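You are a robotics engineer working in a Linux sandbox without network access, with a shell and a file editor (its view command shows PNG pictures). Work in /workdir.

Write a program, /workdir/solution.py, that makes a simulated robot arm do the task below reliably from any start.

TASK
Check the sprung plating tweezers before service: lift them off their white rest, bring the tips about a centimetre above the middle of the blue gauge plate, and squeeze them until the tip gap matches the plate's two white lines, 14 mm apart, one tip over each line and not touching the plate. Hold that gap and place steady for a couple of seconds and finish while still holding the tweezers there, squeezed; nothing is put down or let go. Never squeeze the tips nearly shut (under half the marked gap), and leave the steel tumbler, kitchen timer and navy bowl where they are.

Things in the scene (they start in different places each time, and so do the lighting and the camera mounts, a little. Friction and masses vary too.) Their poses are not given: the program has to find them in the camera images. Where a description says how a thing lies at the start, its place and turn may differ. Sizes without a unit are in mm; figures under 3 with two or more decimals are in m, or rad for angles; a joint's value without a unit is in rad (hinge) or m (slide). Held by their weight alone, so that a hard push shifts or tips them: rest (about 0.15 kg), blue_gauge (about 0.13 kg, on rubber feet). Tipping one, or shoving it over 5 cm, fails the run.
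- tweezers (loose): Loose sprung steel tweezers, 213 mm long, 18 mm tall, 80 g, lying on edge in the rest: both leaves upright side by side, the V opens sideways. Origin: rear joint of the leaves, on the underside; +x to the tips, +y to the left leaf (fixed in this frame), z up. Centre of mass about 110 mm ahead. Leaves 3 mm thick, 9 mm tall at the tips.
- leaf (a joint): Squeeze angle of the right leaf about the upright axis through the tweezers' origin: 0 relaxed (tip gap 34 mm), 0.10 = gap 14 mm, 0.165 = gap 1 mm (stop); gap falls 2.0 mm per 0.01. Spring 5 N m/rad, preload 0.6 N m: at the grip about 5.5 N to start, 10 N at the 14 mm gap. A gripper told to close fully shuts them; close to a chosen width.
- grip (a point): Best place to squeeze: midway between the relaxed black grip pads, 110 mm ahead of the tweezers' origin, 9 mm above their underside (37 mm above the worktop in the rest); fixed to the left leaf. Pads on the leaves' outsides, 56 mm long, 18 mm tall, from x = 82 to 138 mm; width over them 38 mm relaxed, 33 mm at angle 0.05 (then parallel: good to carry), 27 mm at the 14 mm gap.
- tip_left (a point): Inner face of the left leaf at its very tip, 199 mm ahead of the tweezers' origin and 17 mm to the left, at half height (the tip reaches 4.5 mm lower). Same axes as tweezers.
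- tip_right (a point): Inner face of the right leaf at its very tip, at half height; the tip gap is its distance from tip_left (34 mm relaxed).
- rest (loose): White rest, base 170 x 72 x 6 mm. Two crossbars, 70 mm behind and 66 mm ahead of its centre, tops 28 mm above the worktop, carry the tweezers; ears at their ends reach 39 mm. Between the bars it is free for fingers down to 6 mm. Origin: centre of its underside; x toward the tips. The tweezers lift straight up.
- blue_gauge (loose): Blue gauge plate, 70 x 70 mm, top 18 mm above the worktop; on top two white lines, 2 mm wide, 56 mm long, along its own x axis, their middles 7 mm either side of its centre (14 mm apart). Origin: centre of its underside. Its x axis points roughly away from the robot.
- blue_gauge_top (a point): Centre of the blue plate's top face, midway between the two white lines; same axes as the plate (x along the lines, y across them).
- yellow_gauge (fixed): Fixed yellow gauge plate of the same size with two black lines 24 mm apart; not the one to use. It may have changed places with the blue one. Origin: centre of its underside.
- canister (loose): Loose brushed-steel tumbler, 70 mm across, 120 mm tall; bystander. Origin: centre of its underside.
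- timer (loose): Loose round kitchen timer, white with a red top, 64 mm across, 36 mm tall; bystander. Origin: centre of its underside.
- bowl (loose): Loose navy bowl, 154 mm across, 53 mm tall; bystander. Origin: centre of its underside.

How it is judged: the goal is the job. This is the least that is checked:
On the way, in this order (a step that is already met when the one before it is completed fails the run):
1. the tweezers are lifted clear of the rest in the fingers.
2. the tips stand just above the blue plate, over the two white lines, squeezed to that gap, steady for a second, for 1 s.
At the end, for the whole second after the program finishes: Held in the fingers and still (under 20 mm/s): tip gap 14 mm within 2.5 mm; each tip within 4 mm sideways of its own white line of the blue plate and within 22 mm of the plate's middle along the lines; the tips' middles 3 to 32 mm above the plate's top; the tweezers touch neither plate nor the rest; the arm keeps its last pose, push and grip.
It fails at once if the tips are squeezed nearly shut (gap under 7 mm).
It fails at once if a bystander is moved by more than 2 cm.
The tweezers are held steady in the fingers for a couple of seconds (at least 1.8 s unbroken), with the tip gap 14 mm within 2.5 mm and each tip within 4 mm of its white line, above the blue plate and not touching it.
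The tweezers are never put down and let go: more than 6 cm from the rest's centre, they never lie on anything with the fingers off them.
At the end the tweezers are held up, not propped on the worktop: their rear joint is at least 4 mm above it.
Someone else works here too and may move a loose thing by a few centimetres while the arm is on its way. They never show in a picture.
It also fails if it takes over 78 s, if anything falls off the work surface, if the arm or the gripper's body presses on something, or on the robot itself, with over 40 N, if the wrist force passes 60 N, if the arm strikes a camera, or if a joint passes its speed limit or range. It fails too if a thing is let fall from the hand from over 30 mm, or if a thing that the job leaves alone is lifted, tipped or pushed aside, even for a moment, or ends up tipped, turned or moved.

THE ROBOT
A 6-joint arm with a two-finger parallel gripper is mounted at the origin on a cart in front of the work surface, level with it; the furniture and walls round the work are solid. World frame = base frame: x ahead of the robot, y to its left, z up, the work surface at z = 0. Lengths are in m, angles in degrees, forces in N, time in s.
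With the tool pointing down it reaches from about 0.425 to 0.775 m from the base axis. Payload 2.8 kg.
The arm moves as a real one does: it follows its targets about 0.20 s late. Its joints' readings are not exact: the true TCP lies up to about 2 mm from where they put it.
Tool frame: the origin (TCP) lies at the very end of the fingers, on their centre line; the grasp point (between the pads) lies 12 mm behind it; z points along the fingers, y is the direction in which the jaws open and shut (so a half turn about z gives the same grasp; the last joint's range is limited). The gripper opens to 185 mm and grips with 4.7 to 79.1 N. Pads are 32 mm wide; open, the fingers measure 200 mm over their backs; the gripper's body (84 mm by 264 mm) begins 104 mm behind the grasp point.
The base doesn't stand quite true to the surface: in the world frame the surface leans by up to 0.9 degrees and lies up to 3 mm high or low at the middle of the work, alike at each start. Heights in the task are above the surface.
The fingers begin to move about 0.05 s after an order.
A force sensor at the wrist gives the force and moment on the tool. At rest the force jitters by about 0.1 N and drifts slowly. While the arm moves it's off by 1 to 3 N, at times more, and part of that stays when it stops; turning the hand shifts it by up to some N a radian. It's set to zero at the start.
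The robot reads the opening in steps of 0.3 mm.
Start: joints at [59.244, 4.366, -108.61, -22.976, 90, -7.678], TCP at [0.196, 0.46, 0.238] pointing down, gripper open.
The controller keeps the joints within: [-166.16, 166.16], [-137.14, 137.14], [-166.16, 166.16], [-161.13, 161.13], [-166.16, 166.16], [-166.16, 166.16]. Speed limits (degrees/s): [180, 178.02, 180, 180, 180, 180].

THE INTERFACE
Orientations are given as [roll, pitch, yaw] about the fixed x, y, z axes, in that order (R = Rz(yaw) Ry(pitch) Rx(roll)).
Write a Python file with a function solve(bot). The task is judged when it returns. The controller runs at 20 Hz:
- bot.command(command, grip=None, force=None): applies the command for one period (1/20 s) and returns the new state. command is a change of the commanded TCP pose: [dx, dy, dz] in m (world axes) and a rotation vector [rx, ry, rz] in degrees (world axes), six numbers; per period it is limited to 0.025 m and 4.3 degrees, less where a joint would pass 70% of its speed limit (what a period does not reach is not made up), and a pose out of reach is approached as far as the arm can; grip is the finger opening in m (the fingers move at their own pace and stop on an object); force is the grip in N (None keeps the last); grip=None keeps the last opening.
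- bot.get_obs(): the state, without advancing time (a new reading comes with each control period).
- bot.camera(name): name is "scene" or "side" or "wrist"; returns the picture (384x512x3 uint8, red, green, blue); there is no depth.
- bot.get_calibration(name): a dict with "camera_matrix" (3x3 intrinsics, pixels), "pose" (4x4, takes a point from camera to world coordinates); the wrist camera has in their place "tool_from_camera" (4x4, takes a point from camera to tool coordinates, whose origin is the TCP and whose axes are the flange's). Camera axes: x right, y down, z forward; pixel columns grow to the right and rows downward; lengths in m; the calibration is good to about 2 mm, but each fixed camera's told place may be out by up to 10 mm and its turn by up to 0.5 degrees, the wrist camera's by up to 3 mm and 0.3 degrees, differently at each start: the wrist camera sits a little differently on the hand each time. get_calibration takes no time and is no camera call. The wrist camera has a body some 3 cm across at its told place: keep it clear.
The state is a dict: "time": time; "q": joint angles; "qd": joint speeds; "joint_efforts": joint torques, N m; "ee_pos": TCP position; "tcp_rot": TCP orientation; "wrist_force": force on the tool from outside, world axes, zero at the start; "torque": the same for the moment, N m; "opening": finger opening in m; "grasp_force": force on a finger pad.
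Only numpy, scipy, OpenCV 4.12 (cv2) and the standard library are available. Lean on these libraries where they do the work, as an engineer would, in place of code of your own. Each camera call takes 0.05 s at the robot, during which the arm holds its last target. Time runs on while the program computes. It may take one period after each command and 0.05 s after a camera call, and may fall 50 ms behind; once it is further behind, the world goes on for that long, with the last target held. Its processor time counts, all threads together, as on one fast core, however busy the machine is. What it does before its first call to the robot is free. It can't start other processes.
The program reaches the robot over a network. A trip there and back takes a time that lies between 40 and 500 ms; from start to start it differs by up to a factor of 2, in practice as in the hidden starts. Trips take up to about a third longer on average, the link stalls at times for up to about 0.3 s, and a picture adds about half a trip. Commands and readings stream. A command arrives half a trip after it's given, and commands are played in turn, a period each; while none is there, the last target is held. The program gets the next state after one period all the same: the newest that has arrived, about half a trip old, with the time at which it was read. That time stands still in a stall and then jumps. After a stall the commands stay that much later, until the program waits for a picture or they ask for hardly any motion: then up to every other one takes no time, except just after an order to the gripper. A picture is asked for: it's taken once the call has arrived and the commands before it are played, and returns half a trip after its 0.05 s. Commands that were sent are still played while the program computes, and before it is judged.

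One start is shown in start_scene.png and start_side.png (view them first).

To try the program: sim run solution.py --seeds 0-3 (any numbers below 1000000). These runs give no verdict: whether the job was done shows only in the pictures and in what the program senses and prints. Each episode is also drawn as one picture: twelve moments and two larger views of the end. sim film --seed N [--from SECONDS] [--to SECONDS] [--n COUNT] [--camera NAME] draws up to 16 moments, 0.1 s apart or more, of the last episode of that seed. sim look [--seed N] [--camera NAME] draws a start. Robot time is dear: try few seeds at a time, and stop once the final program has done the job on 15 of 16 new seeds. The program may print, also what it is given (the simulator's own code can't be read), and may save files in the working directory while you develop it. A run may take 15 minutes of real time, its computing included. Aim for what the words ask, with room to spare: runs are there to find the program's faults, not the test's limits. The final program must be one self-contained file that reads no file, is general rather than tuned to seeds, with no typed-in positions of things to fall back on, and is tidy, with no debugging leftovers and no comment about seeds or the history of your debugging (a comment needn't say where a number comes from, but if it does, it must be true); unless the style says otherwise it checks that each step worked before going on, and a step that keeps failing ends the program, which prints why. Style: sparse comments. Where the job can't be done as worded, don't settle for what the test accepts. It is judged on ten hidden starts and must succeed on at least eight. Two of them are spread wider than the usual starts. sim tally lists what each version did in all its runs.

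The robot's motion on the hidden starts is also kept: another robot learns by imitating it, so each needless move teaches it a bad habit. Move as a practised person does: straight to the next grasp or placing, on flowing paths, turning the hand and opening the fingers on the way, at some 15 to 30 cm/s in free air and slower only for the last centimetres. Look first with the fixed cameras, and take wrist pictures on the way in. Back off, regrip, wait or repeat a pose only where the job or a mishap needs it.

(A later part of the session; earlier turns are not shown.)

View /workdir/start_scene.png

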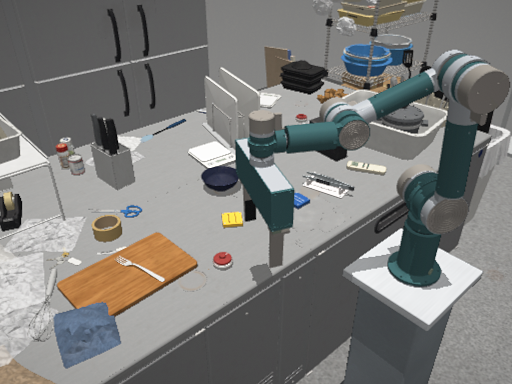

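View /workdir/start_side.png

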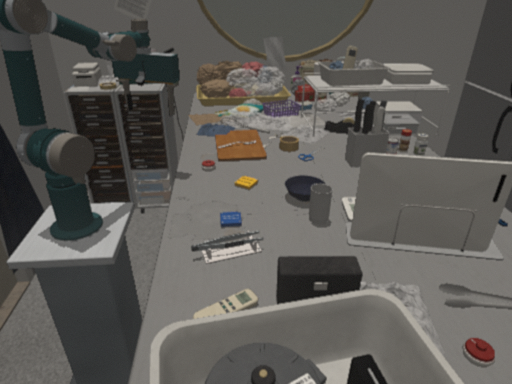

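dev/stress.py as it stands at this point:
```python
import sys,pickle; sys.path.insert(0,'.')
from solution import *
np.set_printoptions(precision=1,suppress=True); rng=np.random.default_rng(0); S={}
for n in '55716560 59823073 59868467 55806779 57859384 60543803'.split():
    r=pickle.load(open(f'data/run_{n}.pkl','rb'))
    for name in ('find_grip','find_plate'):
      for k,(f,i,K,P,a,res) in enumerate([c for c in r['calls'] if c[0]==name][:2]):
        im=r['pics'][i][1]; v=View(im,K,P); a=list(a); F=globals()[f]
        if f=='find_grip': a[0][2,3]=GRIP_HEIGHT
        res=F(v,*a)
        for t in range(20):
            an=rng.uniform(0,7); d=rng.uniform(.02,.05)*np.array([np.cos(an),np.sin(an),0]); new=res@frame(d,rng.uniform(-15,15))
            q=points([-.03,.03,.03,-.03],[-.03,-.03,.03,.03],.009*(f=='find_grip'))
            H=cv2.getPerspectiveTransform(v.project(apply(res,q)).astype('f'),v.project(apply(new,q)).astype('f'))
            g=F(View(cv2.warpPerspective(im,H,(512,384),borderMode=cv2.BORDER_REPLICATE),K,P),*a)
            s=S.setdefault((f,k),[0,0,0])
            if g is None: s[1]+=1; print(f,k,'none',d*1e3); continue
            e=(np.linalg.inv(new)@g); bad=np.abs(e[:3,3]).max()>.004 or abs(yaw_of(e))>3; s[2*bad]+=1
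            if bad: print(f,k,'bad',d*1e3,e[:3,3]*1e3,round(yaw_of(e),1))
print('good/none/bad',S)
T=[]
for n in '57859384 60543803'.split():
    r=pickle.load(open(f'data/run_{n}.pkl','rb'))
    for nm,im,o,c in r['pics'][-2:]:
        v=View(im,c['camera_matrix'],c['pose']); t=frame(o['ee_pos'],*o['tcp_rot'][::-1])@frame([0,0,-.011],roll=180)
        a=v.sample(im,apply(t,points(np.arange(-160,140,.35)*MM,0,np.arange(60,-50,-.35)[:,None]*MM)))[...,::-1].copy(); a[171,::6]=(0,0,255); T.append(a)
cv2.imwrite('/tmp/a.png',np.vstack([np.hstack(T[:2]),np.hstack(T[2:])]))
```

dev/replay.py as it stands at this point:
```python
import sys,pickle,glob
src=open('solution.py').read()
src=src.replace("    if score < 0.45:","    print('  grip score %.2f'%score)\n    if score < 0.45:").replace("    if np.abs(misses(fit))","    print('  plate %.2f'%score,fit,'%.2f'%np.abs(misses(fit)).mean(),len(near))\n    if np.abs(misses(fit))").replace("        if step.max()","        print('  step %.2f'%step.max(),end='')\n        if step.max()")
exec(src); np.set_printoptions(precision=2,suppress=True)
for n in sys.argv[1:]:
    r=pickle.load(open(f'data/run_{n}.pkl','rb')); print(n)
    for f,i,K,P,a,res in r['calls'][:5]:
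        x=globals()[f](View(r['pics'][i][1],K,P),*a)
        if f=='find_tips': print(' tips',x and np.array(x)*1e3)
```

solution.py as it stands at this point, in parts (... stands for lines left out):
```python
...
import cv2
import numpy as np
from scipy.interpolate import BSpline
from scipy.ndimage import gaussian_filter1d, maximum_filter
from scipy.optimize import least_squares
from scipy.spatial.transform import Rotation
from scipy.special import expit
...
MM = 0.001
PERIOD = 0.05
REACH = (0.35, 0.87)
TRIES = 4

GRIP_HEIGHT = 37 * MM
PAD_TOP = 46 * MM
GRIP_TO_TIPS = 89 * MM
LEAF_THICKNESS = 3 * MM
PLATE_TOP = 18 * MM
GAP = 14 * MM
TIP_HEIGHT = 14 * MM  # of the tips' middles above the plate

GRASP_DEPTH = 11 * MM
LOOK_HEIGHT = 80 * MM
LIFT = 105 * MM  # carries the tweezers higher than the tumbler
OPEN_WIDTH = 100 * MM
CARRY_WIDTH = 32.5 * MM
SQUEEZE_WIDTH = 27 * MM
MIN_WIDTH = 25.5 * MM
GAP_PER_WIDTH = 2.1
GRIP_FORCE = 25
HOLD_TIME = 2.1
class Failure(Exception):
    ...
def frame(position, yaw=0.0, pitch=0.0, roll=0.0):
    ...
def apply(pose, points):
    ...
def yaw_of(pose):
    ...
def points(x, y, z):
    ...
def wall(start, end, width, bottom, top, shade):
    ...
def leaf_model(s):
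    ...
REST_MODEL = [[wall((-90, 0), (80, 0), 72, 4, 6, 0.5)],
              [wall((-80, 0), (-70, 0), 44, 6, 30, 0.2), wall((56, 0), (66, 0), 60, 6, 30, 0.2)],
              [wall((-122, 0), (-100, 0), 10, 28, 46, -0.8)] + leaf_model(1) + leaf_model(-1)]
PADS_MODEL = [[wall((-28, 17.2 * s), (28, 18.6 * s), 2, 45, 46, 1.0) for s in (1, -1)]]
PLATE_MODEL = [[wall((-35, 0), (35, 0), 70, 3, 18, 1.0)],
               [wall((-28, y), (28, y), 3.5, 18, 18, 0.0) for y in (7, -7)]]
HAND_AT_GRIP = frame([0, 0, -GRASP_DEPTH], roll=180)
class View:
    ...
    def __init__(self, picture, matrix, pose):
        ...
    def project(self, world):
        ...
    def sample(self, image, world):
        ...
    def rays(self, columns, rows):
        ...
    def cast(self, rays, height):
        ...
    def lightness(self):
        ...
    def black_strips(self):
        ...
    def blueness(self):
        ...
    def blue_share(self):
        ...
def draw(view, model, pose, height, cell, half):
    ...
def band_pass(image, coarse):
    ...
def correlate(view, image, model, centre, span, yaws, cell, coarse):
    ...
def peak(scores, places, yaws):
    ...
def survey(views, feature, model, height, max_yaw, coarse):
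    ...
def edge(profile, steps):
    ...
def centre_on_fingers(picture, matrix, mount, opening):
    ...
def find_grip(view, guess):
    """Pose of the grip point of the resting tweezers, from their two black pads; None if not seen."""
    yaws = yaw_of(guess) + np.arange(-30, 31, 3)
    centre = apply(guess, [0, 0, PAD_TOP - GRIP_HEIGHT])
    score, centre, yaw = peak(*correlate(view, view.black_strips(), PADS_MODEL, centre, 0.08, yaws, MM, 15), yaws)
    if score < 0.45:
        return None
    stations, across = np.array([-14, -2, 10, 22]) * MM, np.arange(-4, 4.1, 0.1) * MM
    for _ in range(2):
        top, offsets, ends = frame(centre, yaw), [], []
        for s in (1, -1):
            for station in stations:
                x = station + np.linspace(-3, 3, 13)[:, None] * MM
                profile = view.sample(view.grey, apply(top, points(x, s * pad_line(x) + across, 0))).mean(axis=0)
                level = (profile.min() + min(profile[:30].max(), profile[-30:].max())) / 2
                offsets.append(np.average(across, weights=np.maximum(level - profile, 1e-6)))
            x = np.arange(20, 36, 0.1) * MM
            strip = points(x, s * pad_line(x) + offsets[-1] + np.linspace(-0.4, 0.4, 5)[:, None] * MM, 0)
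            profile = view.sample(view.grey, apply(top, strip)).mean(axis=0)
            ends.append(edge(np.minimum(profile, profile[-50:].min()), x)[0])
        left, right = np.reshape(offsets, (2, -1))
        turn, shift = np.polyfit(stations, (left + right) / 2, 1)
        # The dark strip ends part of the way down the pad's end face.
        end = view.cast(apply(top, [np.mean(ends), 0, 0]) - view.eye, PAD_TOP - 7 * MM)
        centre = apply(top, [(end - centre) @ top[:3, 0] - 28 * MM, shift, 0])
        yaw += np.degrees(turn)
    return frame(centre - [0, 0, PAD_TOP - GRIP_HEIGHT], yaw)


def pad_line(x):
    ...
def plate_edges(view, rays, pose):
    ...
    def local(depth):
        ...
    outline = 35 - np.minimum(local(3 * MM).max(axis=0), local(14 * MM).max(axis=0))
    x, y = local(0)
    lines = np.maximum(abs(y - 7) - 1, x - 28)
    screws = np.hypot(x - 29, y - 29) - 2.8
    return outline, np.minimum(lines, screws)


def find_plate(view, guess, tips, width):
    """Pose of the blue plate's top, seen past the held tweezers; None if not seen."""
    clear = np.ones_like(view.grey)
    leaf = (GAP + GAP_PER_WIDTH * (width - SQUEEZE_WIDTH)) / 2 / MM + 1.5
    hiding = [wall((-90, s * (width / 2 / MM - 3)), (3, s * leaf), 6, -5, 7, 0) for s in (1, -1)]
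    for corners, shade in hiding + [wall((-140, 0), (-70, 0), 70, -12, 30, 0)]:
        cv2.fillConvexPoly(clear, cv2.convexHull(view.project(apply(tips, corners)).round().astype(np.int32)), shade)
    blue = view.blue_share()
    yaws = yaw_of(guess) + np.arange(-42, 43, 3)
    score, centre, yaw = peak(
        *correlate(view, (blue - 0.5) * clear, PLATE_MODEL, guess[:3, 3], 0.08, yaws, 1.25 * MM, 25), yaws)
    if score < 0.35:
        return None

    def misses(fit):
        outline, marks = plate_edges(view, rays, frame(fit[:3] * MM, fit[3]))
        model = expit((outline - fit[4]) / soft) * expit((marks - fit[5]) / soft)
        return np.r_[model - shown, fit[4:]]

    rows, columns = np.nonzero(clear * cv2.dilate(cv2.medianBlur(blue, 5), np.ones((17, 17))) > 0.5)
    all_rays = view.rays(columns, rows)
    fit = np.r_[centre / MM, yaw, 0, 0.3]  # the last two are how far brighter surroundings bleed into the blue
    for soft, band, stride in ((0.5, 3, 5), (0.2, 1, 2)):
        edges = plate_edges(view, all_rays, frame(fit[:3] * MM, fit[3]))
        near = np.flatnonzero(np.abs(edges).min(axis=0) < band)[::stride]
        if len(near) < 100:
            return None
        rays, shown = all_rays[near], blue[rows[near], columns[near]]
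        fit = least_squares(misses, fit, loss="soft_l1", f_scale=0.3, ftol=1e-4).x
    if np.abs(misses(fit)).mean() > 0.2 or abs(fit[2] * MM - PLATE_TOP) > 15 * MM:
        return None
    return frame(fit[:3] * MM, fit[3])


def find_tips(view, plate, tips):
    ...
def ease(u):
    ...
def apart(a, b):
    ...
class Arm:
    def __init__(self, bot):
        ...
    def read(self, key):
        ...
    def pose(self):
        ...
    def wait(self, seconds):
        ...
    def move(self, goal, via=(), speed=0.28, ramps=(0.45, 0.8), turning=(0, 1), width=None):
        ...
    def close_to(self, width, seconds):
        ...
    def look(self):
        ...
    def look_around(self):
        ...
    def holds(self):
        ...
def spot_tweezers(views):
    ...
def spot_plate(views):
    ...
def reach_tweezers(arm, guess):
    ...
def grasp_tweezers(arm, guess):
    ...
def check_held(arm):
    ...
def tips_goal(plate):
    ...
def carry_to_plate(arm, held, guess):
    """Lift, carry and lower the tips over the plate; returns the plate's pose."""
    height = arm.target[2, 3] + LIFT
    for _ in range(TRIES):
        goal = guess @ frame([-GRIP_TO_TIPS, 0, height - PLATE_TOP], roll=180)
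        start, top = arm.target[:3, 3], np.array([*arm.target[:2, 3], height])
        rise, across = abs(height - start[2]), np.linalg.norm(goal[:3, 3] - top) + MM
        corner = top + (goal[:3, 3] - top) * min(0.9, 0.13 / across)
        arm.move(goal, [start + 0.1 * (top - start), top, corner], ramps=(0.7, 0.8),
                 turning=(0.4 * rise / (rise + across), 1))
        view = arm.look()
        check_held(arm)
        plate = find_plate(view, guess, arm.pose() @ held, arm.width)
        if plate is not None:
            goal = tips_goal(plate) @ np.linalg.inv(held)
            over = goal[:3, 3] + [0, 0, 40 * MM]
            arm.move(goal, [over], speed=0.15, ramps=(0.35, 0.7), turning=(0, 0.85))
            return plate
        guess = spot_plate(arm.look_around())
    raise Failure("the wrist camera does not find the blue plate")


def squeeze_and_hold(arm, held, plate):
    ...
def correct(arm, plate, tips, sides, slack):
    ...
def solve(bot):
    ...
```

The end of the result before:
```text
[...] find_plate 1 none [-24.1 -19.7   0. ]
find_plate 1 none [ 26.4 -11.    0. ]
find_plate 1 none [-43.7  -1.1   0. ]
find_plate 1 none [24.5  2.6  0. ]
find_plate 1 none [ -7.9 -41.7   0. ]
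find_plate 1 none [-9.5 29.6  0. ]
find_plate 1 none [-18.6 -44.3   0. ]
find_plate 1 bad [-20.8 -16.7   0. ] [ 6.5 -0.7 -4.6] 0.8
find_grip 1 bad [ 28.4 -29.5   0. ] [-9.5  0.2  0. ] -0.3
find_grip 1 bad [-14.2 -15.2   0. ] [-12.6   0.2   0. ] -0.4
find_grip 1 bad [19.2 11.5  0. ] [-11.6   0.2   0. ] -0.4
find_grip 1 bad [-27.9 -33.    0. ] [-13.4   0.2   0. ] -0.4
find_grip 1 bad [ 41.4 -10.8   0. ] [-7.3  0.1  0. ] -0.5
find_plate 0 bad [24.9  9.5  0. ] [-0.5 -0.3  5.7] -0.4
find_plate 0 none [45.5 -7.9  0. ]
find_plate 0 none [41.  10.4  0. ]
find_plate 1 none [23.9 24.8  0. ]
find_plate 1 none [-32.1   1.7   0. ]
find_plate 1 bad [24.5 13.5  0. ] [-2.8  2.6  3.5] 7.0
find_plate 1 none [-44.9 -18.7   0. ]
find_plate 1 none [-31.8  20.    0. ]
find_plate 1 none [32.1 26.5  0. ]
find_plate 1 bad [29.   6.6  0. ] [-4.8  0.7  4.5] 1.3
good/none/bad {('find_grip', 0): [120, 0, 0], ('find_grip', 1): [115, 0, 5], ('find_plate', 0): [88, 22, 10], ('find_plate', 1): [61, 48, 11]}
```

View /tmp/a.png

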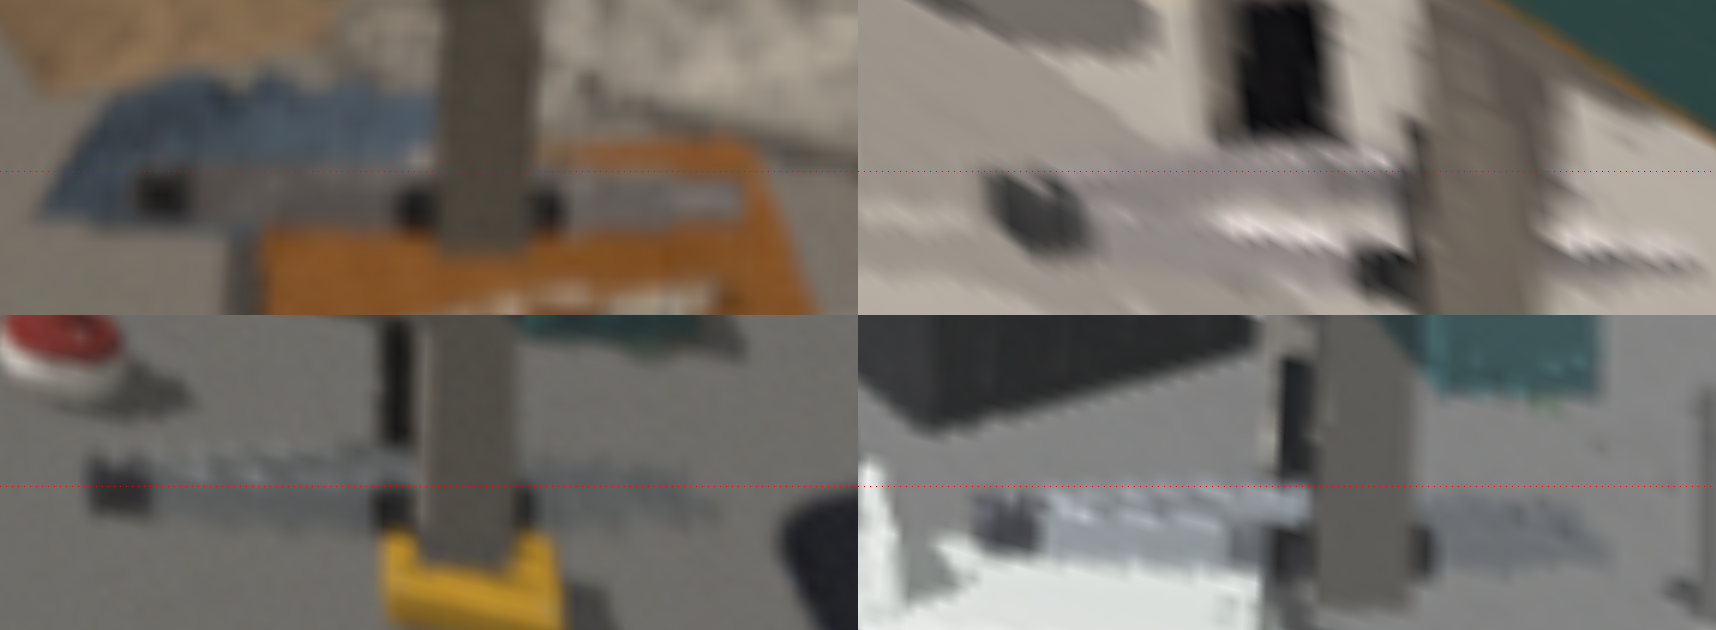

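```bash
cd /workdir; python3 - <<'E'
s=open('solution.py').read()
s=s.replace("np.arange(20, 36, 0.1)","np.arange(20, 38, 0.1)").replace("profile[-50:].min()","profile[-20:].min()")
a=s.index("    yaws = yaw_of(guess) + np.arange(-42");b=s.index("    def misses")
s=s[:a]+'''    area, centre, yaw = cover_blue(view, (2 * blue - 1) * clear, guess)
    if area < (20 * MM) ** 2:
        return None

'''+s[b:]
s=s.replace('''def find_plate(''','''def cover_blue(view, votes, guess):
    """The placing of the plate that covers the most blue and the least else: (net area, position, yaw)."""
    cell, half, reach = 1.25 * MM, 44, 64
    steps = np.arange(-reach - half, reach + half + 1) * cell
    grid = guess[:3, 3] + points(steps, steps[:, None], 0)
    plan, yaws = view.sample(votes, grid), yaw_of(guess) + np.arange(-42, 43, 3)
    templates = [draw(view, PLATE_MODEL, frame([*guess[:2, 3], 0], yaw), guess[2, 3], cell, half) for yaw in yaws]
    areas = np.array([cv2.matchTemplate(plan, template, cv2.TM_CCORR) for template in templates]) * cell ** 2
    return peak(areas, grid[half:-half, half:-half], yaws)


def find_plate(''')
s=s.replace("np.r_[model - shown, fit[4:]]","np.r_[model - shown, 3 * (fit[4:] - 0.3), 0.3 * (fit[2] - PLATE_TOP / MM)]")
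s=s.replace("np.r_[centre / MM, yaw, 0, 0.3]  # the last two are how far brighter surroundings bleed into the blue","np.r_[centre / MM, yaw, 0.3, 0.3]  # the last two: how far the worktop and the marks bleed into the blue")
s=s.replace("abs(fit[2] * MM - PLATE_TOP) > 15 * MM","abs(fit[2] * MM - PLATE_TOP) > 9 * MM")
s=s.replace("[-GRIP_TO_TIPS, 0, height","[-VIEW_AHEAD, 0, height").replace("LIFT = 105","VIEW_AHEAD = 78 * MM  # middle of the wrist camera's free view at carrying height\nLIFT = 105")
open('solution.py','w').write(s)
t=open('dev/stress.py').read()
t=t[:t.index('T=[]')]
t=t.replace("            g=F(View(cv2.warpPerspective(im,H,(512,384),borderMode=cv2.BORDER_REPLICATE),K,P),*a)",
'''            w=cv2.warpPerspective(im,H,(512,384),borderMode=cv2.BORDER_REPLICATE)
            if f=='find_plate':
                w=np.full((384*3,512*3,3),140,'u1')
                def poly(T,c,col): cv2.fillConvexPoly(w,cv2.convexHull(((v.project(apply(T,c))*3+1)*16).astype('i')),col,shift=4)
                poly(new,wall((-35,0),(35,0),70,-15,-2,0)[0],(50,100,185))
                for y in(7,-7): poly(new,wall((-28,y),(28,y),2,0,0,0)[0],(240,)*3)
                u=np.linspace(0,7,30)
                for x in(29,-29):
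                    for y in(29,-29): poly(new,points(x+2.8*np.cos(u),y+2.8*np.sin(u),0)*MM,(230,)*3)
                for y in(1,-1):
                    poly(a[1],wall((-90,y*(13,10)[k]),(0,y*(13.5,8.5)[k]),3,-5,5,0)[0],(190,)*3); poly(a[1],wall((-105,y*22),(-73,y*22),12,-11,50,0)[0],(40,)*3)
                w=(cv2.GaussianBlur(cv2.resize(w,(512,384),interpolation=cv2.INTER_AREA),(0,0),.6)+rng.normal(0,2,im.shape)).clip(0,255)
            g=F(View(w,K,P),*a)''')
open('dev/stress.py','w').write(t)
E
OMP_NUM_THREADS=1 python3 dev/stress.py; python3 dev/replay.py 55716560 59823073 59868467 55806779 57859384 60543803 | grep -v grip
```

```text
find_grip 0 bad [-18.8 -37.4   0. ] [-4.2 -0.   0. ] 0.0
find_grip 0 bad [-16.4  28.2   0. ] [-4.2 -0.   0. ] 0.0
find_grip 0 bad [-12.4 -29.    0. ] [-4.2 -0.   0. ] 0.0
find_grip 0 bad [-45.1 -12.    0. ] [-4.9 -0.   0. ] 0.0
find_grip 0 bad [-17.3  17.4   0. ] [-4.1 -0.   0. ] 0.0
good/none/bad {('find_grip', 0): [115, 0, 5], ('find_grip', 1): [120, 0, 0], ('find_plate', 0): [120, 0, 0], ('find_plate', 1): [120, 0, 0]}
55716560
Traceback (most recent call last):
  File "/workdir/dev/replay.py", line 8, in <module>
    x=globals()[f](View(r['pics'][i][1],K,P),*a)
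  File "<string>", line 290, in find_plate
NameError: name 'score' is not defined
```

```bash
cd /workdir; sed -i "s/print('  plate %.2f'%score/print('  plate %.0f'%(area*1e6)/" dev/replay.py; python3 - <<'E'
s=open('solution.py').read()
s=s.replace('''            profile = view.sample(view.grey, apply(top, strip)).mean(axis=0)
            ends.append(edge(np.minimum(profile, profile[-20:].min()), x)[0])
''','''            pad, beside = (view.sample(view.grey, apply(top, strip + [0, s * y, 0])).mean(axis=0) for y in (0, 2 * MM))
            ends.append(np.quantile(x, np.mean(pad < 0.45 * beside)))
''')
open('solution.py','w').write(s)
E
python3 - <<'E'
import pickle
from solution import *
np.set_printoptions(precision=1,suppress=True)
for n in '55716560 59823073 59868467 55806779 57859384 60543803'.split():
    r=pickle.load(open(f'data/run_{n}.pkl','rb')); o=[]
    for f,i,K,P,a,res in r['calls'][:2]:
        g=a[0].copy(); g[2,3]=GRIP_HEIGHT; g=find_grip(View(r['pics'][i][1],K,P),g); o+=[g[:3,3]*1e3,round(float(yaw_of(g)),1)]
    print(n,*o)
E
OMP_NUM_THREADS=1 python3 dev/stress.py; python3 dev/replay.py 55716560 59823073 59868467 55806779 57859384 60543803 | grep -v grip
```

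```bash
cd /workdir; sed -n '180,560p' solution.py
```

```text
55716560 [ 521.7 -254.6   37. ] -26.7 [ 521.2 -253.9   37. ] -26.6
59823073 [571.1 -84.   37. ] 44.3 [570.5 -83.2  37. ] 44.0
59868467 [ 425.9 -294.3   37. ] 2.5 [ 425.5 -292.9   37. ] 2.4
55806779 [ 532.6 -158.7   37. ] 48.9 [ 532.4 -157.9   37. ] 48.6
57859384 [527.4 -42.8  37. ] -22.5 [527.  -42.2  37. ] -22.4
60543803 [ 589.1 -237.4   37. ] 27.8 [ 588.9 -236.9   37. ] 27.9
find_grip 0 bad [-23.6  -9.7   0. ] [-4.2  0.1  0. ] 0.2
find_grip 1 bad [-22.3  12.5   0. ] [-5.7  0.   0. ] -0.3
good/none/bad {('find_grip', 0): [119, 0, 1], ('find_grip', 1): [119, 0, 1], ('find_plate', 0): [120, 0, 0], ('find_plate', 1): [120, 0, 0]}
55716560
  plate 2839 [665.18 200.84  18.94 -19.84   0.26   0.46] 0.09 924
  plate 2804 [664.54 199.33  19.18 -19.85   0.03   0.25] 0.08 1573
  step 0.65  step 0.58 tips [ 8.  -7.9]
59823073
  plate 2579 [514.46  85.42  18.43   1.64   0.32   0.4 ] 0.09 769
  plate 2658 [514.03  85.33  18.55   1.62   0.29   0.29] 0.11 1528
  step 0.38  step 0.66 tips [ 7.25 -8.65]
59868467
  plate 2959 [486.21 393.49  17.61  -7.3    0.39   0.46] 0.09 839
  plate 2584 [486.11 393.33  17.02  -7.35   0.32   0.35] 0.11 1300
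  step 0.57  step 0.60 tips [ 7.3 -7.1]
55806779
  plate 2645 [632.99 -33.06  19.65 -13.3    0.37   0.44] 0.11 776
  plate 2273 [632.67 -33.31  19.64 -13.41   0.31   0.24] 0.12 1287
  step 0.57  step 0.55 tips [ 6.85 -7.1 ]
57859384
  plate 3008 [619.63 387.92  18.46  -3.85   0.24   0.4 ] 0.08 764
  plate 2734 [619.47 387.07  18.34  -3.9    0.22   0.26] 0.09 1428
  plate 2388 [619.6  387.29  17.52  -3.86   0.11   0.43] 0.08 816
60543803
  plate 2715 [619.46   3.86  20.01  18.08   0.31   0.4 ] 0.10 924
  plate 2582 [619.66   2.74  19.78  18.07   0.3    0.32] 0.10 1382
  plate 2064 [619.58   2.79  20.26  18.01   0.37   0.47] 0.09 936
```

```text
        scores, places, turns = zip(*(
            peak(*correlate(view, image, model, place, 0.025, turns, 2.5 * MM, coarse), turns)
            for view, image in zip(views, images)))
        weights = np.array(scores) ** 6 + 1e-12
        found.append((np.linalg.norm(scores), np.average(places, 0, weights), np.average(turns, 0, weights)))
    return max(found, key=lambda candidate: candidate[0])


def edge(profile, steps):
    """Where the profile rises most steeply, and how steeply."""
    slope = gaussian_filter1d(profile, 3, order=1)
    return steps[slope.argmax()], slope.max()


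def centre_on_fingers(picture, matrix, mount, opening):
    """The wrist camera's mount, shifted so that the finger ends appear where they are."""
    view = View(picture, matrix, mount)
    along, across = np.linspace(-8, 8, 17)[:, None] * MM, opening / 2 + np.arange(9, -9, -0.1) * MM
    ends = [edge(view.sample(view.grey, points(along, s * across, 0)).mean(axis=0), s * across)[0] for s in (1, -1)]
    scale = opening / (ends[0] - ends[1])
    shifted = mount.copy()
    shifted[1:3, 3] = (mount[1:3, 3] - [np.mean(ends), 0]) * scale
    return shifted if np.abs(shifted - mount).max() < 7 * MM else mount


def find_grip(view, guess):
    """Pose of the grip point of the resting tweezers, from their two black pads; None if not seen."""
    yaws = yaw_of(guess) + np.arange(-30, 31, 3)
    centre = apply(guess, [0, 0, PAD_TOP - GRIP_HEIGHT])
    score, centre, yaw = peak(*correlate(view, view.black_strips(), PADS_MODEL, centre, 0.08, yaws, MM, 15), yaws)
    if score < 0.45:
        return None
    stations, across = np.array([-14, -2, 10, 22]) * MM, np.arange(-4, 4.1, 0.1) * MM
    for _ in range(2):
        top, offsets, ends = frame(centre, yaw), [], []
        for s in (1, -1):
            for station in stations:
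                x = station + np.linspace(-3, 3, 13)[:, None] * MM
                profile = view.sample(view.grey, apply(top, points(x, s * pad_line(x) + across, 0))).mean(axis=0)
                level = (profile.min() + min(profile[:30].max(), profile[-30:].max())) / 2
                offsets.append(np.average(across, weights=np.maximum(level - profile, 1e-6)))
            x = np.arange(20, 38, 0.1) * MM
            strip = points(x, s * pad_line(x) + offsets[-1] + np.linspace(-0.4, 0.4, 5)[:, None] * MM, 0)
            pad, beside = (view.sample(view.grey, apply(top, strip + [0, s * y, 0])).mean(axis=0) for y in (0, 2 * MM))
            ends.append(np.quantile(x, np.mean(pad < 0.45 * beside)))
        left, right = np.reshape(offsets, (2, -1))
        turn, shift = np.polyfit(stations, (left + right) / 2, 1)
        # The dark strip ends part of the way down the pad's end face.
        end = view.cast(apply(top, [np.mean(ends), 0, 0]) - view.eye, PAD_TOP - 7 * MM)
        centre = apply(top, [(end - centre) @ top[:3, 0] - 28 * MM, shift, 0])
        yaw += np.degrees(turn)
    return frame(centre - [0, 0, PAD_TOP - GRIP_HEIGHT], yaw)


def pad_line(x):
    """Sideways place of a relaxed pad's middle, x ahead of the grip point."""
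    return 17.9 * MM + 0.025 * x


def plate_edges(view, rays, pose):
    """How far (mm) inside the plate's outline each ray falls, and how far outside its lines and screws."""
    def local(depth):
        return np.abs((view.cast(rays, pose[2, 3] - depth) - pose[:3, 3]) @ pose[:3, :2]).T / MM

    outline = 35 - np.minimum(local(3 * MM).max(axis=0), local(14 * MM).max(axis=0))
    x, y = local(0)
    lines = np.maximum(abs(y - 7) - 1, x - 28)
    screws = np.hypot(x - 29, y - 29) - 2.8
    return outline, np.minimum(lines, screws)


def cover_blue(view, votes, guess):
    """The placing of the plate that covers the most blue and the least else: (net area, position, yaw)."""
    cell, half, reach = 1.25 * MM, 44, 64
    steps = np.arange(-reach - half, reach + half + 1) * cell
    grid = guess[:3, 3] + points(steps, steps[:, None], 0)
    plan, yaws = view.sample(votes, grid), yaw_of(guess) + np.arange(-42, 43, 3)
    templates = [draw(view, PLATE_MODEL, frame([*guess[:2, 3], 0], yaw), guess[2, 3], cell, half) for yaw in yaws]
    areas = np.array([cv2.matchTemplate(plan, template, cv2.TM_CCORR) for template in templates]) * cell ** 2
    return peak(areas, grid[half:-half, half:-half], yaws)


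def find_plate(view, guess, tips, width):
    """Pose of the blue plate's top, seen past the held tweezers; None if not seen."""
    clear = np.ones_like(view.grey)
    leaf = (GAP + GAP_PER_WIDTH * (width - SQUEEZE_WIDTH)) / 2 / MM + 1.5
    hiding = [wall((-90, s * (width / 2 / MM - 3)), (3, s * leaf), 6, -5, 7, 0) for s in (1, -1)]
    for corners, shade in hiding + [wall((-140, 0), (-70, 0), 70, -12, 30, 0)]:
        cv2.fillConvexPoly(clear, cv2.convexHull(view.project(apply(tips, corners)).round().astype(np.int32)), shade)
    blue = view.blue_share()
    area, centre, yaw = cover_blue(view, (2 * blue - 1) * clear, guess)
    if area < (20 * MM) ** 2:
        return None

    def misses(fit):
        outline, marks = plate_edges(view, rays, frame(fit[:3] * MM, fit[3]))
        model = expit((outline - fit[4]) / soft) * expit((marks - fit[5]) / soft)
        return np.r_[model - shown, 3 * (fit[4:] - 0.3), 0.3 * (fit[2] - PLATE_TOP / MM)]

    rows, columns = np.nonzero(clear * cv2.dilate(cv2.medianBlur(blue, 5), np.ones((17, 17))) > 0.5)
    all_rays = view.rays(columns, rows)
    fit = np.r_[centre / MM, yaw, 0.3, 0.3]  # the last two: how far the worktop and the marks bleed into the blue
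    for soft, band, stride in ((0.5, 3, 5), (0.2, 1, 2)):
        edges = plate_edges(view, all_rays, frame(fit[:3] * MM, fit[3]))
        near = np.flatnonzero(np.abs(edges).min(axis=0) < band)[::stride]
        if len(near) < 100:
            return None
        rays, shown = all_rays[near], blue[rows[near], columns[near]]
        fit = least_squares(misses, fit, loss="soft_l1", f_scale=0.3, ftol=1e-4).x
    if np.abs(misses(fit)).mean() > 0.2 or abs(fit[2] * MM - PLATE_TOP) > 9 * MM:
        return None
    return frame(fit[:3] * MM, fit[3])


def find_tips(view, plate, tips):
    """Sideways places of the left and right tips' inner faces in the frame tips; None if not seen."""
    blue, found = view.blue_share(), []
    x, outward = np.arange(-36, -3, 0.5)[:, None] * MM, np.arange(2, 19, 0.05) * MM
    for s in (1, -1):
        leaf = apply(tips, points(x, s * (outward - 0.025 * x), 4 * MM))
        below = np.abs(apply(np.linalg.inv(plate), view.cast(leaf - view.eye, plate[2, 3]))) / MM
        on_line = (below[..., 0] < 29) & (abs(below[..., 1] - 7) < 1.6)
        on_blue = (below[..., 0] < 33) & (below[..., 1] < 24) & ~on_line
        cover = ((0.5 - view.sample(blue, leaf)) * on_blue).mean(axis=0)
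        # A leaf's outer edge has steel on one side and blue on the other.
        step = np.correlate(cover, np.repeat([1, -1], 50) / 50, "same")
        if step.max() < 0.2:
            return None
        found.append(s * (outward[step.argmax()] - LEAF_THICKNESS))
    return found


def ease(u):
    u = np.clip(u, 0, 1)
    return u * u * (3 - 2 * u)


def apart(a, b):
    """Distance and angle between two poses."""
    turn = Rotation.from_matrix(a[:3, :3] @ b[:3, :3].T)
    return np.linalg.norm(a[:3, 3] - b[:3, 3]), np.degrees(turn.magnitude())


class Arm:
    def __init__(self, bot):
        self.bot = bot
        self.target = self.pose()
        self.width = self.read("opening")
        calibration = bot.get_calibration("wrist")
        self.matrix, self.mount = np.array(calibration["camera_matrix"]), np.array(calibration["tool_from_camera"])
        self.centred = False

    def read(self, key):
        return self.bot.get_obs()[key]

    def pose(self):
        state = self.bot.get_obs()
        return frame(state["ee_pos"], *state["tcp_rot"][::-1])

    def wait(self, seconds):
        for _ in range(round(seconds / PERIOD)):
            self.bot.command(np.zeros(6))

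    def move(self, goal, via=(), speed=0.28, ramps=(0.45, 0.8), turning=(0, 1), width=None):
        """One smooth stroke that rounds the via points; turning is the share of the path the hand turns in."""
        corners = np.array([self.target[:3, 3], *via, goal[:3, 3]])
        degree = min(2, len(corners) - 1)
        knots = np.pad(np.linspace(0, 1, len(corners) - degree + 1), degree, "edge")
        path = BSpline(knots, corners, degree)(np.linspace(0, 1, 400))
        arc = np.r_[0, np.linalg.norm(np.diff(path, axis=0), axis=1).cumsum()]
        turn = Rotation.from_matrix(goal[:3, :3] @ self.target[:3, :3].T).as_rotvec(degrees=True)
        cruise = max(arc[-1] / speed, np.linalg.norm(turn) / np.ptp(turning) / 50)
        duration = max(cruise + sum(ramps) / 2, sum(ramps))
        times = np.linspace(0, duration, round(duration / PERIOD) + 1)
        progress = (ease(times / ramps[0]) * ease((duration - times) / ramps[1]))[:-1].cumsum()
        progress /= progress[-1]
        places = np.stack([np.interp(progress * arc[-1], arc, axis) for axis in path.T], axis=1)
        turns = ease((progress - turning[0]) / np.ptp(turning))[:, None] * turn
        widths = np.interp(progress[1:], [0, 0.8], [self.width, width or self.width])
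        for step, self.width in zip(np.diff(np.c_[places, turns], axis=0), widths):
            self.bot.command(step, grip=self.width, force=GRIP_FORCE)
        self.target = goal

    def close_to(self, width, seconds):
        """Bring the fingers to a width, slowing down as they near it."""
        for left in np.linspace(1, 0, round(seconds / PERIOD) + 1)[1:]:
            self.bot.command(np.zeros(6), grip=width + (self.width - width) * left ** 2, force=GRIP_FORCE)
        self.width = width

    def look(self):
        """A wrist view, taken once the arm has caught up with its target."""
        self.wait(0.3)
        picture = self.bot.camera("wrist")
        for _ in range(10):
            if np.abs(self.read("qd")).max() < 2:
                break
            self.wait(PERIOD)
        pose = self.pose()
        distance, angle = apart(pose, self.target)
        if distance > 5 * MM or angle > 1.5:
            self.target = pose
        if not self.centred:
            self.mount = centre_on_fingers(picture, self.matrix, self.mount, self.read("opening"))
            self.centred = True
        return View(picture, self.matrix, pose @ self.mount)

    def look_around(self):
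        calibrations = {name: self.bot.get_calibration(name) for name in ("side", "scene")}
        return [View(self.bot.camera(name), np.array(c["camera_matrix"]), np.array(c["pose"]))
                for name, c in calibrations.items()]

    def holds(self):
        """Whether the spring pushes back at the ordered width; allows for a late reading."""
        for _ in range(24):
            if self.read("grasp_force") > 3 and abs(self.read("opening") - self.width) < 4 * MM:
                return True
            self.wait(PERIOD)
        return False


def spot_tweezers(views):
    score, place, yaw = survey(views, View.lightness, REST_MODEL, 20 * MM, 82.5, 11)
    if score < 0.4:
        raise Failure("the fixed cameras do not show the tweezers on their rest")
    return frame([*place[:2], GRIP_HEIGHT], yaw)


def spot_plate(views):
    score, place, yaw = survey(views, View.blueness, PLATE_MODEL, PLATE_TOP, 37.5, 41)
    if score < 0.4:
        raise Failure("the fixed cameras do not show the blue plate")
    return frame(place, yaw)


def reach_tweezers(arm, guess):
    """Bring the open fingers down astride the pads; returns the grip pose as seen from there."""
    above = frame([-15 * MM, 0, LOOK_HEIGHT]) @ HAND_AT_GRIP
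    goal = guess @ above
    # The path bows outward to keep the hand away from the base.
    bow = (arm.target[:3, 3] + goal[:3, 3]) / 2
    bow[:2] *= max(1, 2 * 0.46 / np.linalg.norm(bow[:2]) - 1)
    bow[2] = max(arm.target[2, 3], goal[2, 3])
    arm.move(goal, [bow], width=OPEN_WIDTH)
    for _ in range(TRIES + 2):
        grip = find_grip(arm.look(), guess)
        up = [*arm.target[:2, 3], goal[2, 3]]
        if grip is None:
            guess = spot_tweezers(arm.look_around())
            arm.move(guess @ above, [up])
            continue
        guess, grasp = grip, grip @ HAND_AT_GRIP
        offset = np.abs(apply(np.linalg.inv(grasp), arm.pose()[:3, 3])) / MM
        if (offset < [4, 2, 4]).all() and apart(grasp, arm.target)[1] < 2.5:
            return grip
        over = [*grasp[:2, 3], (grasp[2, 3] + arm.target[2, 3]) / 2]
        arm.move(grasp, [over], speed=0.16, ramps=(0.3, 0.6), turning=(0, 0.7))
    raise Failure("could not line the fingers up with the tweezers' pads")


def grasp_tweezers(arm, guess):
    """Returns the pose of the point between the tips in the tool frame."""
    for _ in range(2):
        guess = reach_tweezers(arm, guess)
        ahead, _, depth = apply(np.linalg.inv(arm.pose()), guess[:3, 3])
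        arm.close_to(CARRY_WIDTH, 0.75)
        if arm.holds():
            return frame([ahead + GRIP_TO_TIPS, 0, depth], roll=180)
        arm.close_to(OPEN_WIDTH, 0.5)
    raise Failure("the fingers did not close on the tweezers")


def check_held(arm):
    if not arm.holds():
        raise Failure("the tweezers are no longer in the fingers")


def tips_goal(plate):
    """The tips dip, so that the fingers and the rear joint clear whatever lies before the plate."""
    dip = np.interp(np.linalg.norm(plate[:2, 3]), [0.76, 0.86], [20, 6])
    return plate @ frame([0, 0, TIP_HEIGHT], pitch=dip)


def carry_to_plate(arm, held, guess):
    """Lift, carry and lower the tips over the plate; returns the plate's pose."""
    height = arm.target[2, 3] + LIFT
    for _ in range(TRIES):
        goal = guess @ frame([-VIEW_AHEAD, 0, height - PLATE_TOP], roll=180)
        start, top = arm.target[:3, 3], np.array([*arm.target[:2, 3], height])
        rise, across = abs(height - start[2]), np.linalg.norm(goal[:3, 3] - top) + MM
        corner = top + (goal[:3, 3] - top) * min(0.9, 0.13 / across)
        arm.move(goal, [start + 0.1 * (top - start), top, corner], ramps=(0.7, 0.8),
                 turning=(0.4 * rise / (rise + across), 1))
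        view = arm.look()
        check_held(arm)
        plate = find_plate(view, guess, arm.pose() @ held, arm.width)
        if plate is not None:
            goal = tips_goal(plate) @ np.linalg.inv(held)
            over = goal[:3, 3] + [0, 0, 40 * MM]
            arm.move(goal, [over], speed=0.15, ramps=(0.35, 0.7), turning=(0, 0.85))
            return plate
        guess = spot_plate(arm.look_around())
    raise Failure("the wrist camera does not find the blue plate")


def squeeze_and_hold(arm, held, plate):
    """Squeeze to the marked gap and watch it, correcting gap or place only when they are off."""
    arm.close_to(SQUEEZE_WIDTH, 0.6)
    steady_since, faults = None, 0
    while faults < 3 * TRIES:
        view = arm.look()
        check_held(arm)
        tips = arm.pose() @ held
        seen = find_plate(view, plate, tips, arm.width)
        if seen is None:
            fault = "the blue plate went out of sight"
            plate = carry_to_plate(arm, held, plate)
        else:
            plate = seen
            fault = correct(arm, plate, tips, find_tips(view, plate, tips), 1 if steady_since is None else 1.4)
        if fault:
            steady_since, faults = None, faults + 1
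        elif steady_since is None:
            steady_since = arm.read("time")
        elif arm.read("time") - steady_since > HOLD_TIME:
            return
    raise Failure(f"no steady hold: {fault}")


def correct(arm, plate, tips, sides, slack):
    """Mend what is wrong with the tips' place and gap; returns what it was, or None."""
    fault = None if sides else "the tips cannot be made out"
    if sides:
        tips = tips @ frame([0, np.mean(sides), 0])
    goal = tips_goal(plate)
    offset = np.abs(apply(np.linalg.inv(plate), tips[:3, 3]) - [0, 0, TIP_HEIGHT]) / MM
    if (offset > slack * np.array([6, 1.5, 4])).any() or apart(goal, tips)[1] > 5 * slack:
        arm.move(goal @ np.linalg.inv(tips) @ arm.target, speed=0.1, ramps=(0.25, 0.35))
        fault = "the tips are not over the lines"
    if sides and abs(sides[0] - sides[1] - GAP) > slack * MM:
        width = arm.width - (sides[0] - sides[1] - GAP) / GAP_PER_WIDTH
        arm.close_to(np.clip(width, MIN_WIDTH, CARRY_WIDTH), 0.3)
        fault = "the tip gap does not match the lines"
    return fault


def solve(bot):
    arm = Arm(bot)
    try:
        views = arm.look_around()
        tweezers, plate = spot_tweezers(views), spot_plate(views)
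        held = grasp_tweezers(arm, tweezers)
        plate = carry_to_plate(arm, held, plate)
        squeeze_and_hold(arm, held, plate)
        print("Done: holding the tweezers over the blue plate at the marked gap.")
    except Failure as reason:
        print(f"Stopped: {reason}.")
```

```bash
cd /workdir; python3 - <<'E'
s=open('solution.py').read()
def rep(a,b):
    global s
    assert s.count(a)==1,a
    s=s.replace(a,b)
rep("            ends.append(np.quantile(x, np.mean(pad < 0.45 * beside)))\n","            darkness = 1 - pad / (beside + 1)\n            ends.append(np.quantile(x, np.mean(darkness > 0.62 * darkness[:20].mean())))\n")
a=s.index("def edge(");b=s.index("def centre_on_fingers");s=s[:a]+s[b:]
rep("    ends = [edge(view.sample(view.grey, points(along, s * across, 0)).mean(axis=0), s * across)[0] for s in (1, -1)]\n",
"""    ends = []
    for y in (across, -across):
        profile = view.sample(view.grey, points(along, y, 0)).mean(axis=0)
        ends.append(y[gaussian_filter1d(profile, 3, order=1).argmax()])
""")
rep("[4, 2, 4]","[6, 2.5, 4]")
rep("        up = [*arm.target[:2, 3], goal[2, 3]]\n","")
rep("arm.move(guess @ above, [up])","arm.move(guess @ above, [[*arm.target[:2, 3], goal[2, 3]]])")
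rep("TIP_HEIGHT = 14","TIP_HEIGHT = 13")
rep('''            plate = seen
            fault = correct(arm, plate, tips, find_tips(view, plate, tips), 1 if''','''            plate, sides = seen, find_tips(view, seen, tips)
            fault = correct(arm, plate, tips, sides, 1 if''')
rep("HOLD_TIME:\n            return\n","HOLD_TIME:\n            return apply(np.linalg.inv(plate) @ tips, points(0, sides, 0))\n")
rep('"""Squeeze to the marked gap and watch it, correcting gap or place only when they are off."""','"""Squeeze to the marked gap and watch it, correcting only what is off; returns the tips in the plate\'s frame."""')
rep('''        squeeze_and_hold(arm, held, plate)
        print("Done: holding the tweezers over the blue plate at the marked gap.")''','''        left, right = squeeze_and_hold(arm, held, plate) / MM
        along, across, above = (left + right) / 2
        print(f"Done: gap {left[1] - right[1]:.1f} mm; tips {above:.0f} mm above the blue plate, "
              f"{across:+.1f} mm across and {along:+.1f} mm along the lines from its middle.")''')
open('solution.py','w').write(s)
E
cat > dev/final.sh <<'E'
cd /workdir; sim run solution.py --seeds $1 2>&1 | tee /tmp/out.txt | grep -v 'printed:'
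python3 - <<'P'
import cv2,re,numpy as np
T=[cv2.resize(cv2.imread(f)[675:],None,fx=.8,fy=.8,interpolation=cv2.INTER_AREA) for f in re.findall(r'picture: (\S+)',open('/tmp/out.txt').read())]
if len(T)%2:T.append(0*T[0])
cv2.imwrite('/tmp/a.png',np.vstack([np.hstack(T[i:i+2]) for i in range(0,len(T),2)]))
P
E
OMP_NUM_THREADS=1 python3 dev/stress.py && bash dev/final.sh 1000-1003
```

View /tmp/a.png

```text
good/none/bad {('find_grip', 0): [120, 0, 0], ('find_grip', 1): [120, 0, 0], ('find_plate', 0): [120, 0, 0], ('find_plate', 1): [120, 0, 0]}
seed 1000: ran (15.61 s, 0.68 s of it while the program computed)
  peaks (forces smoothed over 0.04 s; joint_speed as a share of its limit): {'wrist_N': 2.17, 'joint_speed': 0.42}; upsets: ['blue_gauge was moved 30 mm at 2.7 s']
    Done: gap 14.2 mm; tips 14 mm above the blue plate, +0.6 mm across and +0.6 mm along the lines from its middle.
seed 1001: ran (16.14 s, 0.69 s of it while the program computed)
  peaks (forces smoothed over 0.04 s; joint_speed as a share of its limit): {'wrist_N': 2.04, 'joint_speed': 0.51}; upsets: ['blue_gauge was moved 31 mm at 8.8 s']
    Done: gap 14.0 mm; tips 14 mm above the blue plate, +0.2 mm across and +0.9 mm along the lines from its middle.
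seed 1002: ran (16.22 s, 0.65 s of it while the program computed)
  peaks (forces smoothed over 0.04 s; joint_speed as a share of its limit): {'wrist_N': 2.01, 'joint_speed': 0.4}
    Done: gap 14.3 mm; tips 14 mm above the blue plate, +0.7 mm across and +0.4 mm along the lines from its middle.
seed 1003: ran (21.87 s, 0.61 s of it while the program computed)
  peaks (forces smoothed over 0.04 s; joint_speed as a share of its limit): {'wrist_N': 1.94, 'joint_speed': 0.31}; upsets: ['blue_gauge was moved 34 mm at 14.2 s']
    Done: gap 13.9 mm; tips 14 mm above the blue plate, +1.1 mm across and +0.1 mm along the lines from its middle.
seed 1000 drawn, picture: /workdir/pics/film_16_1000.png
seed 1001 drawn, picture: /workdir/pics/film_16_1001.png
seed 1002 drawn, picture: /workdir/pics/film_16_1002.png
seed 1003 drawn, picture: /workdir/pics/film_16_1003.png
4 run
```

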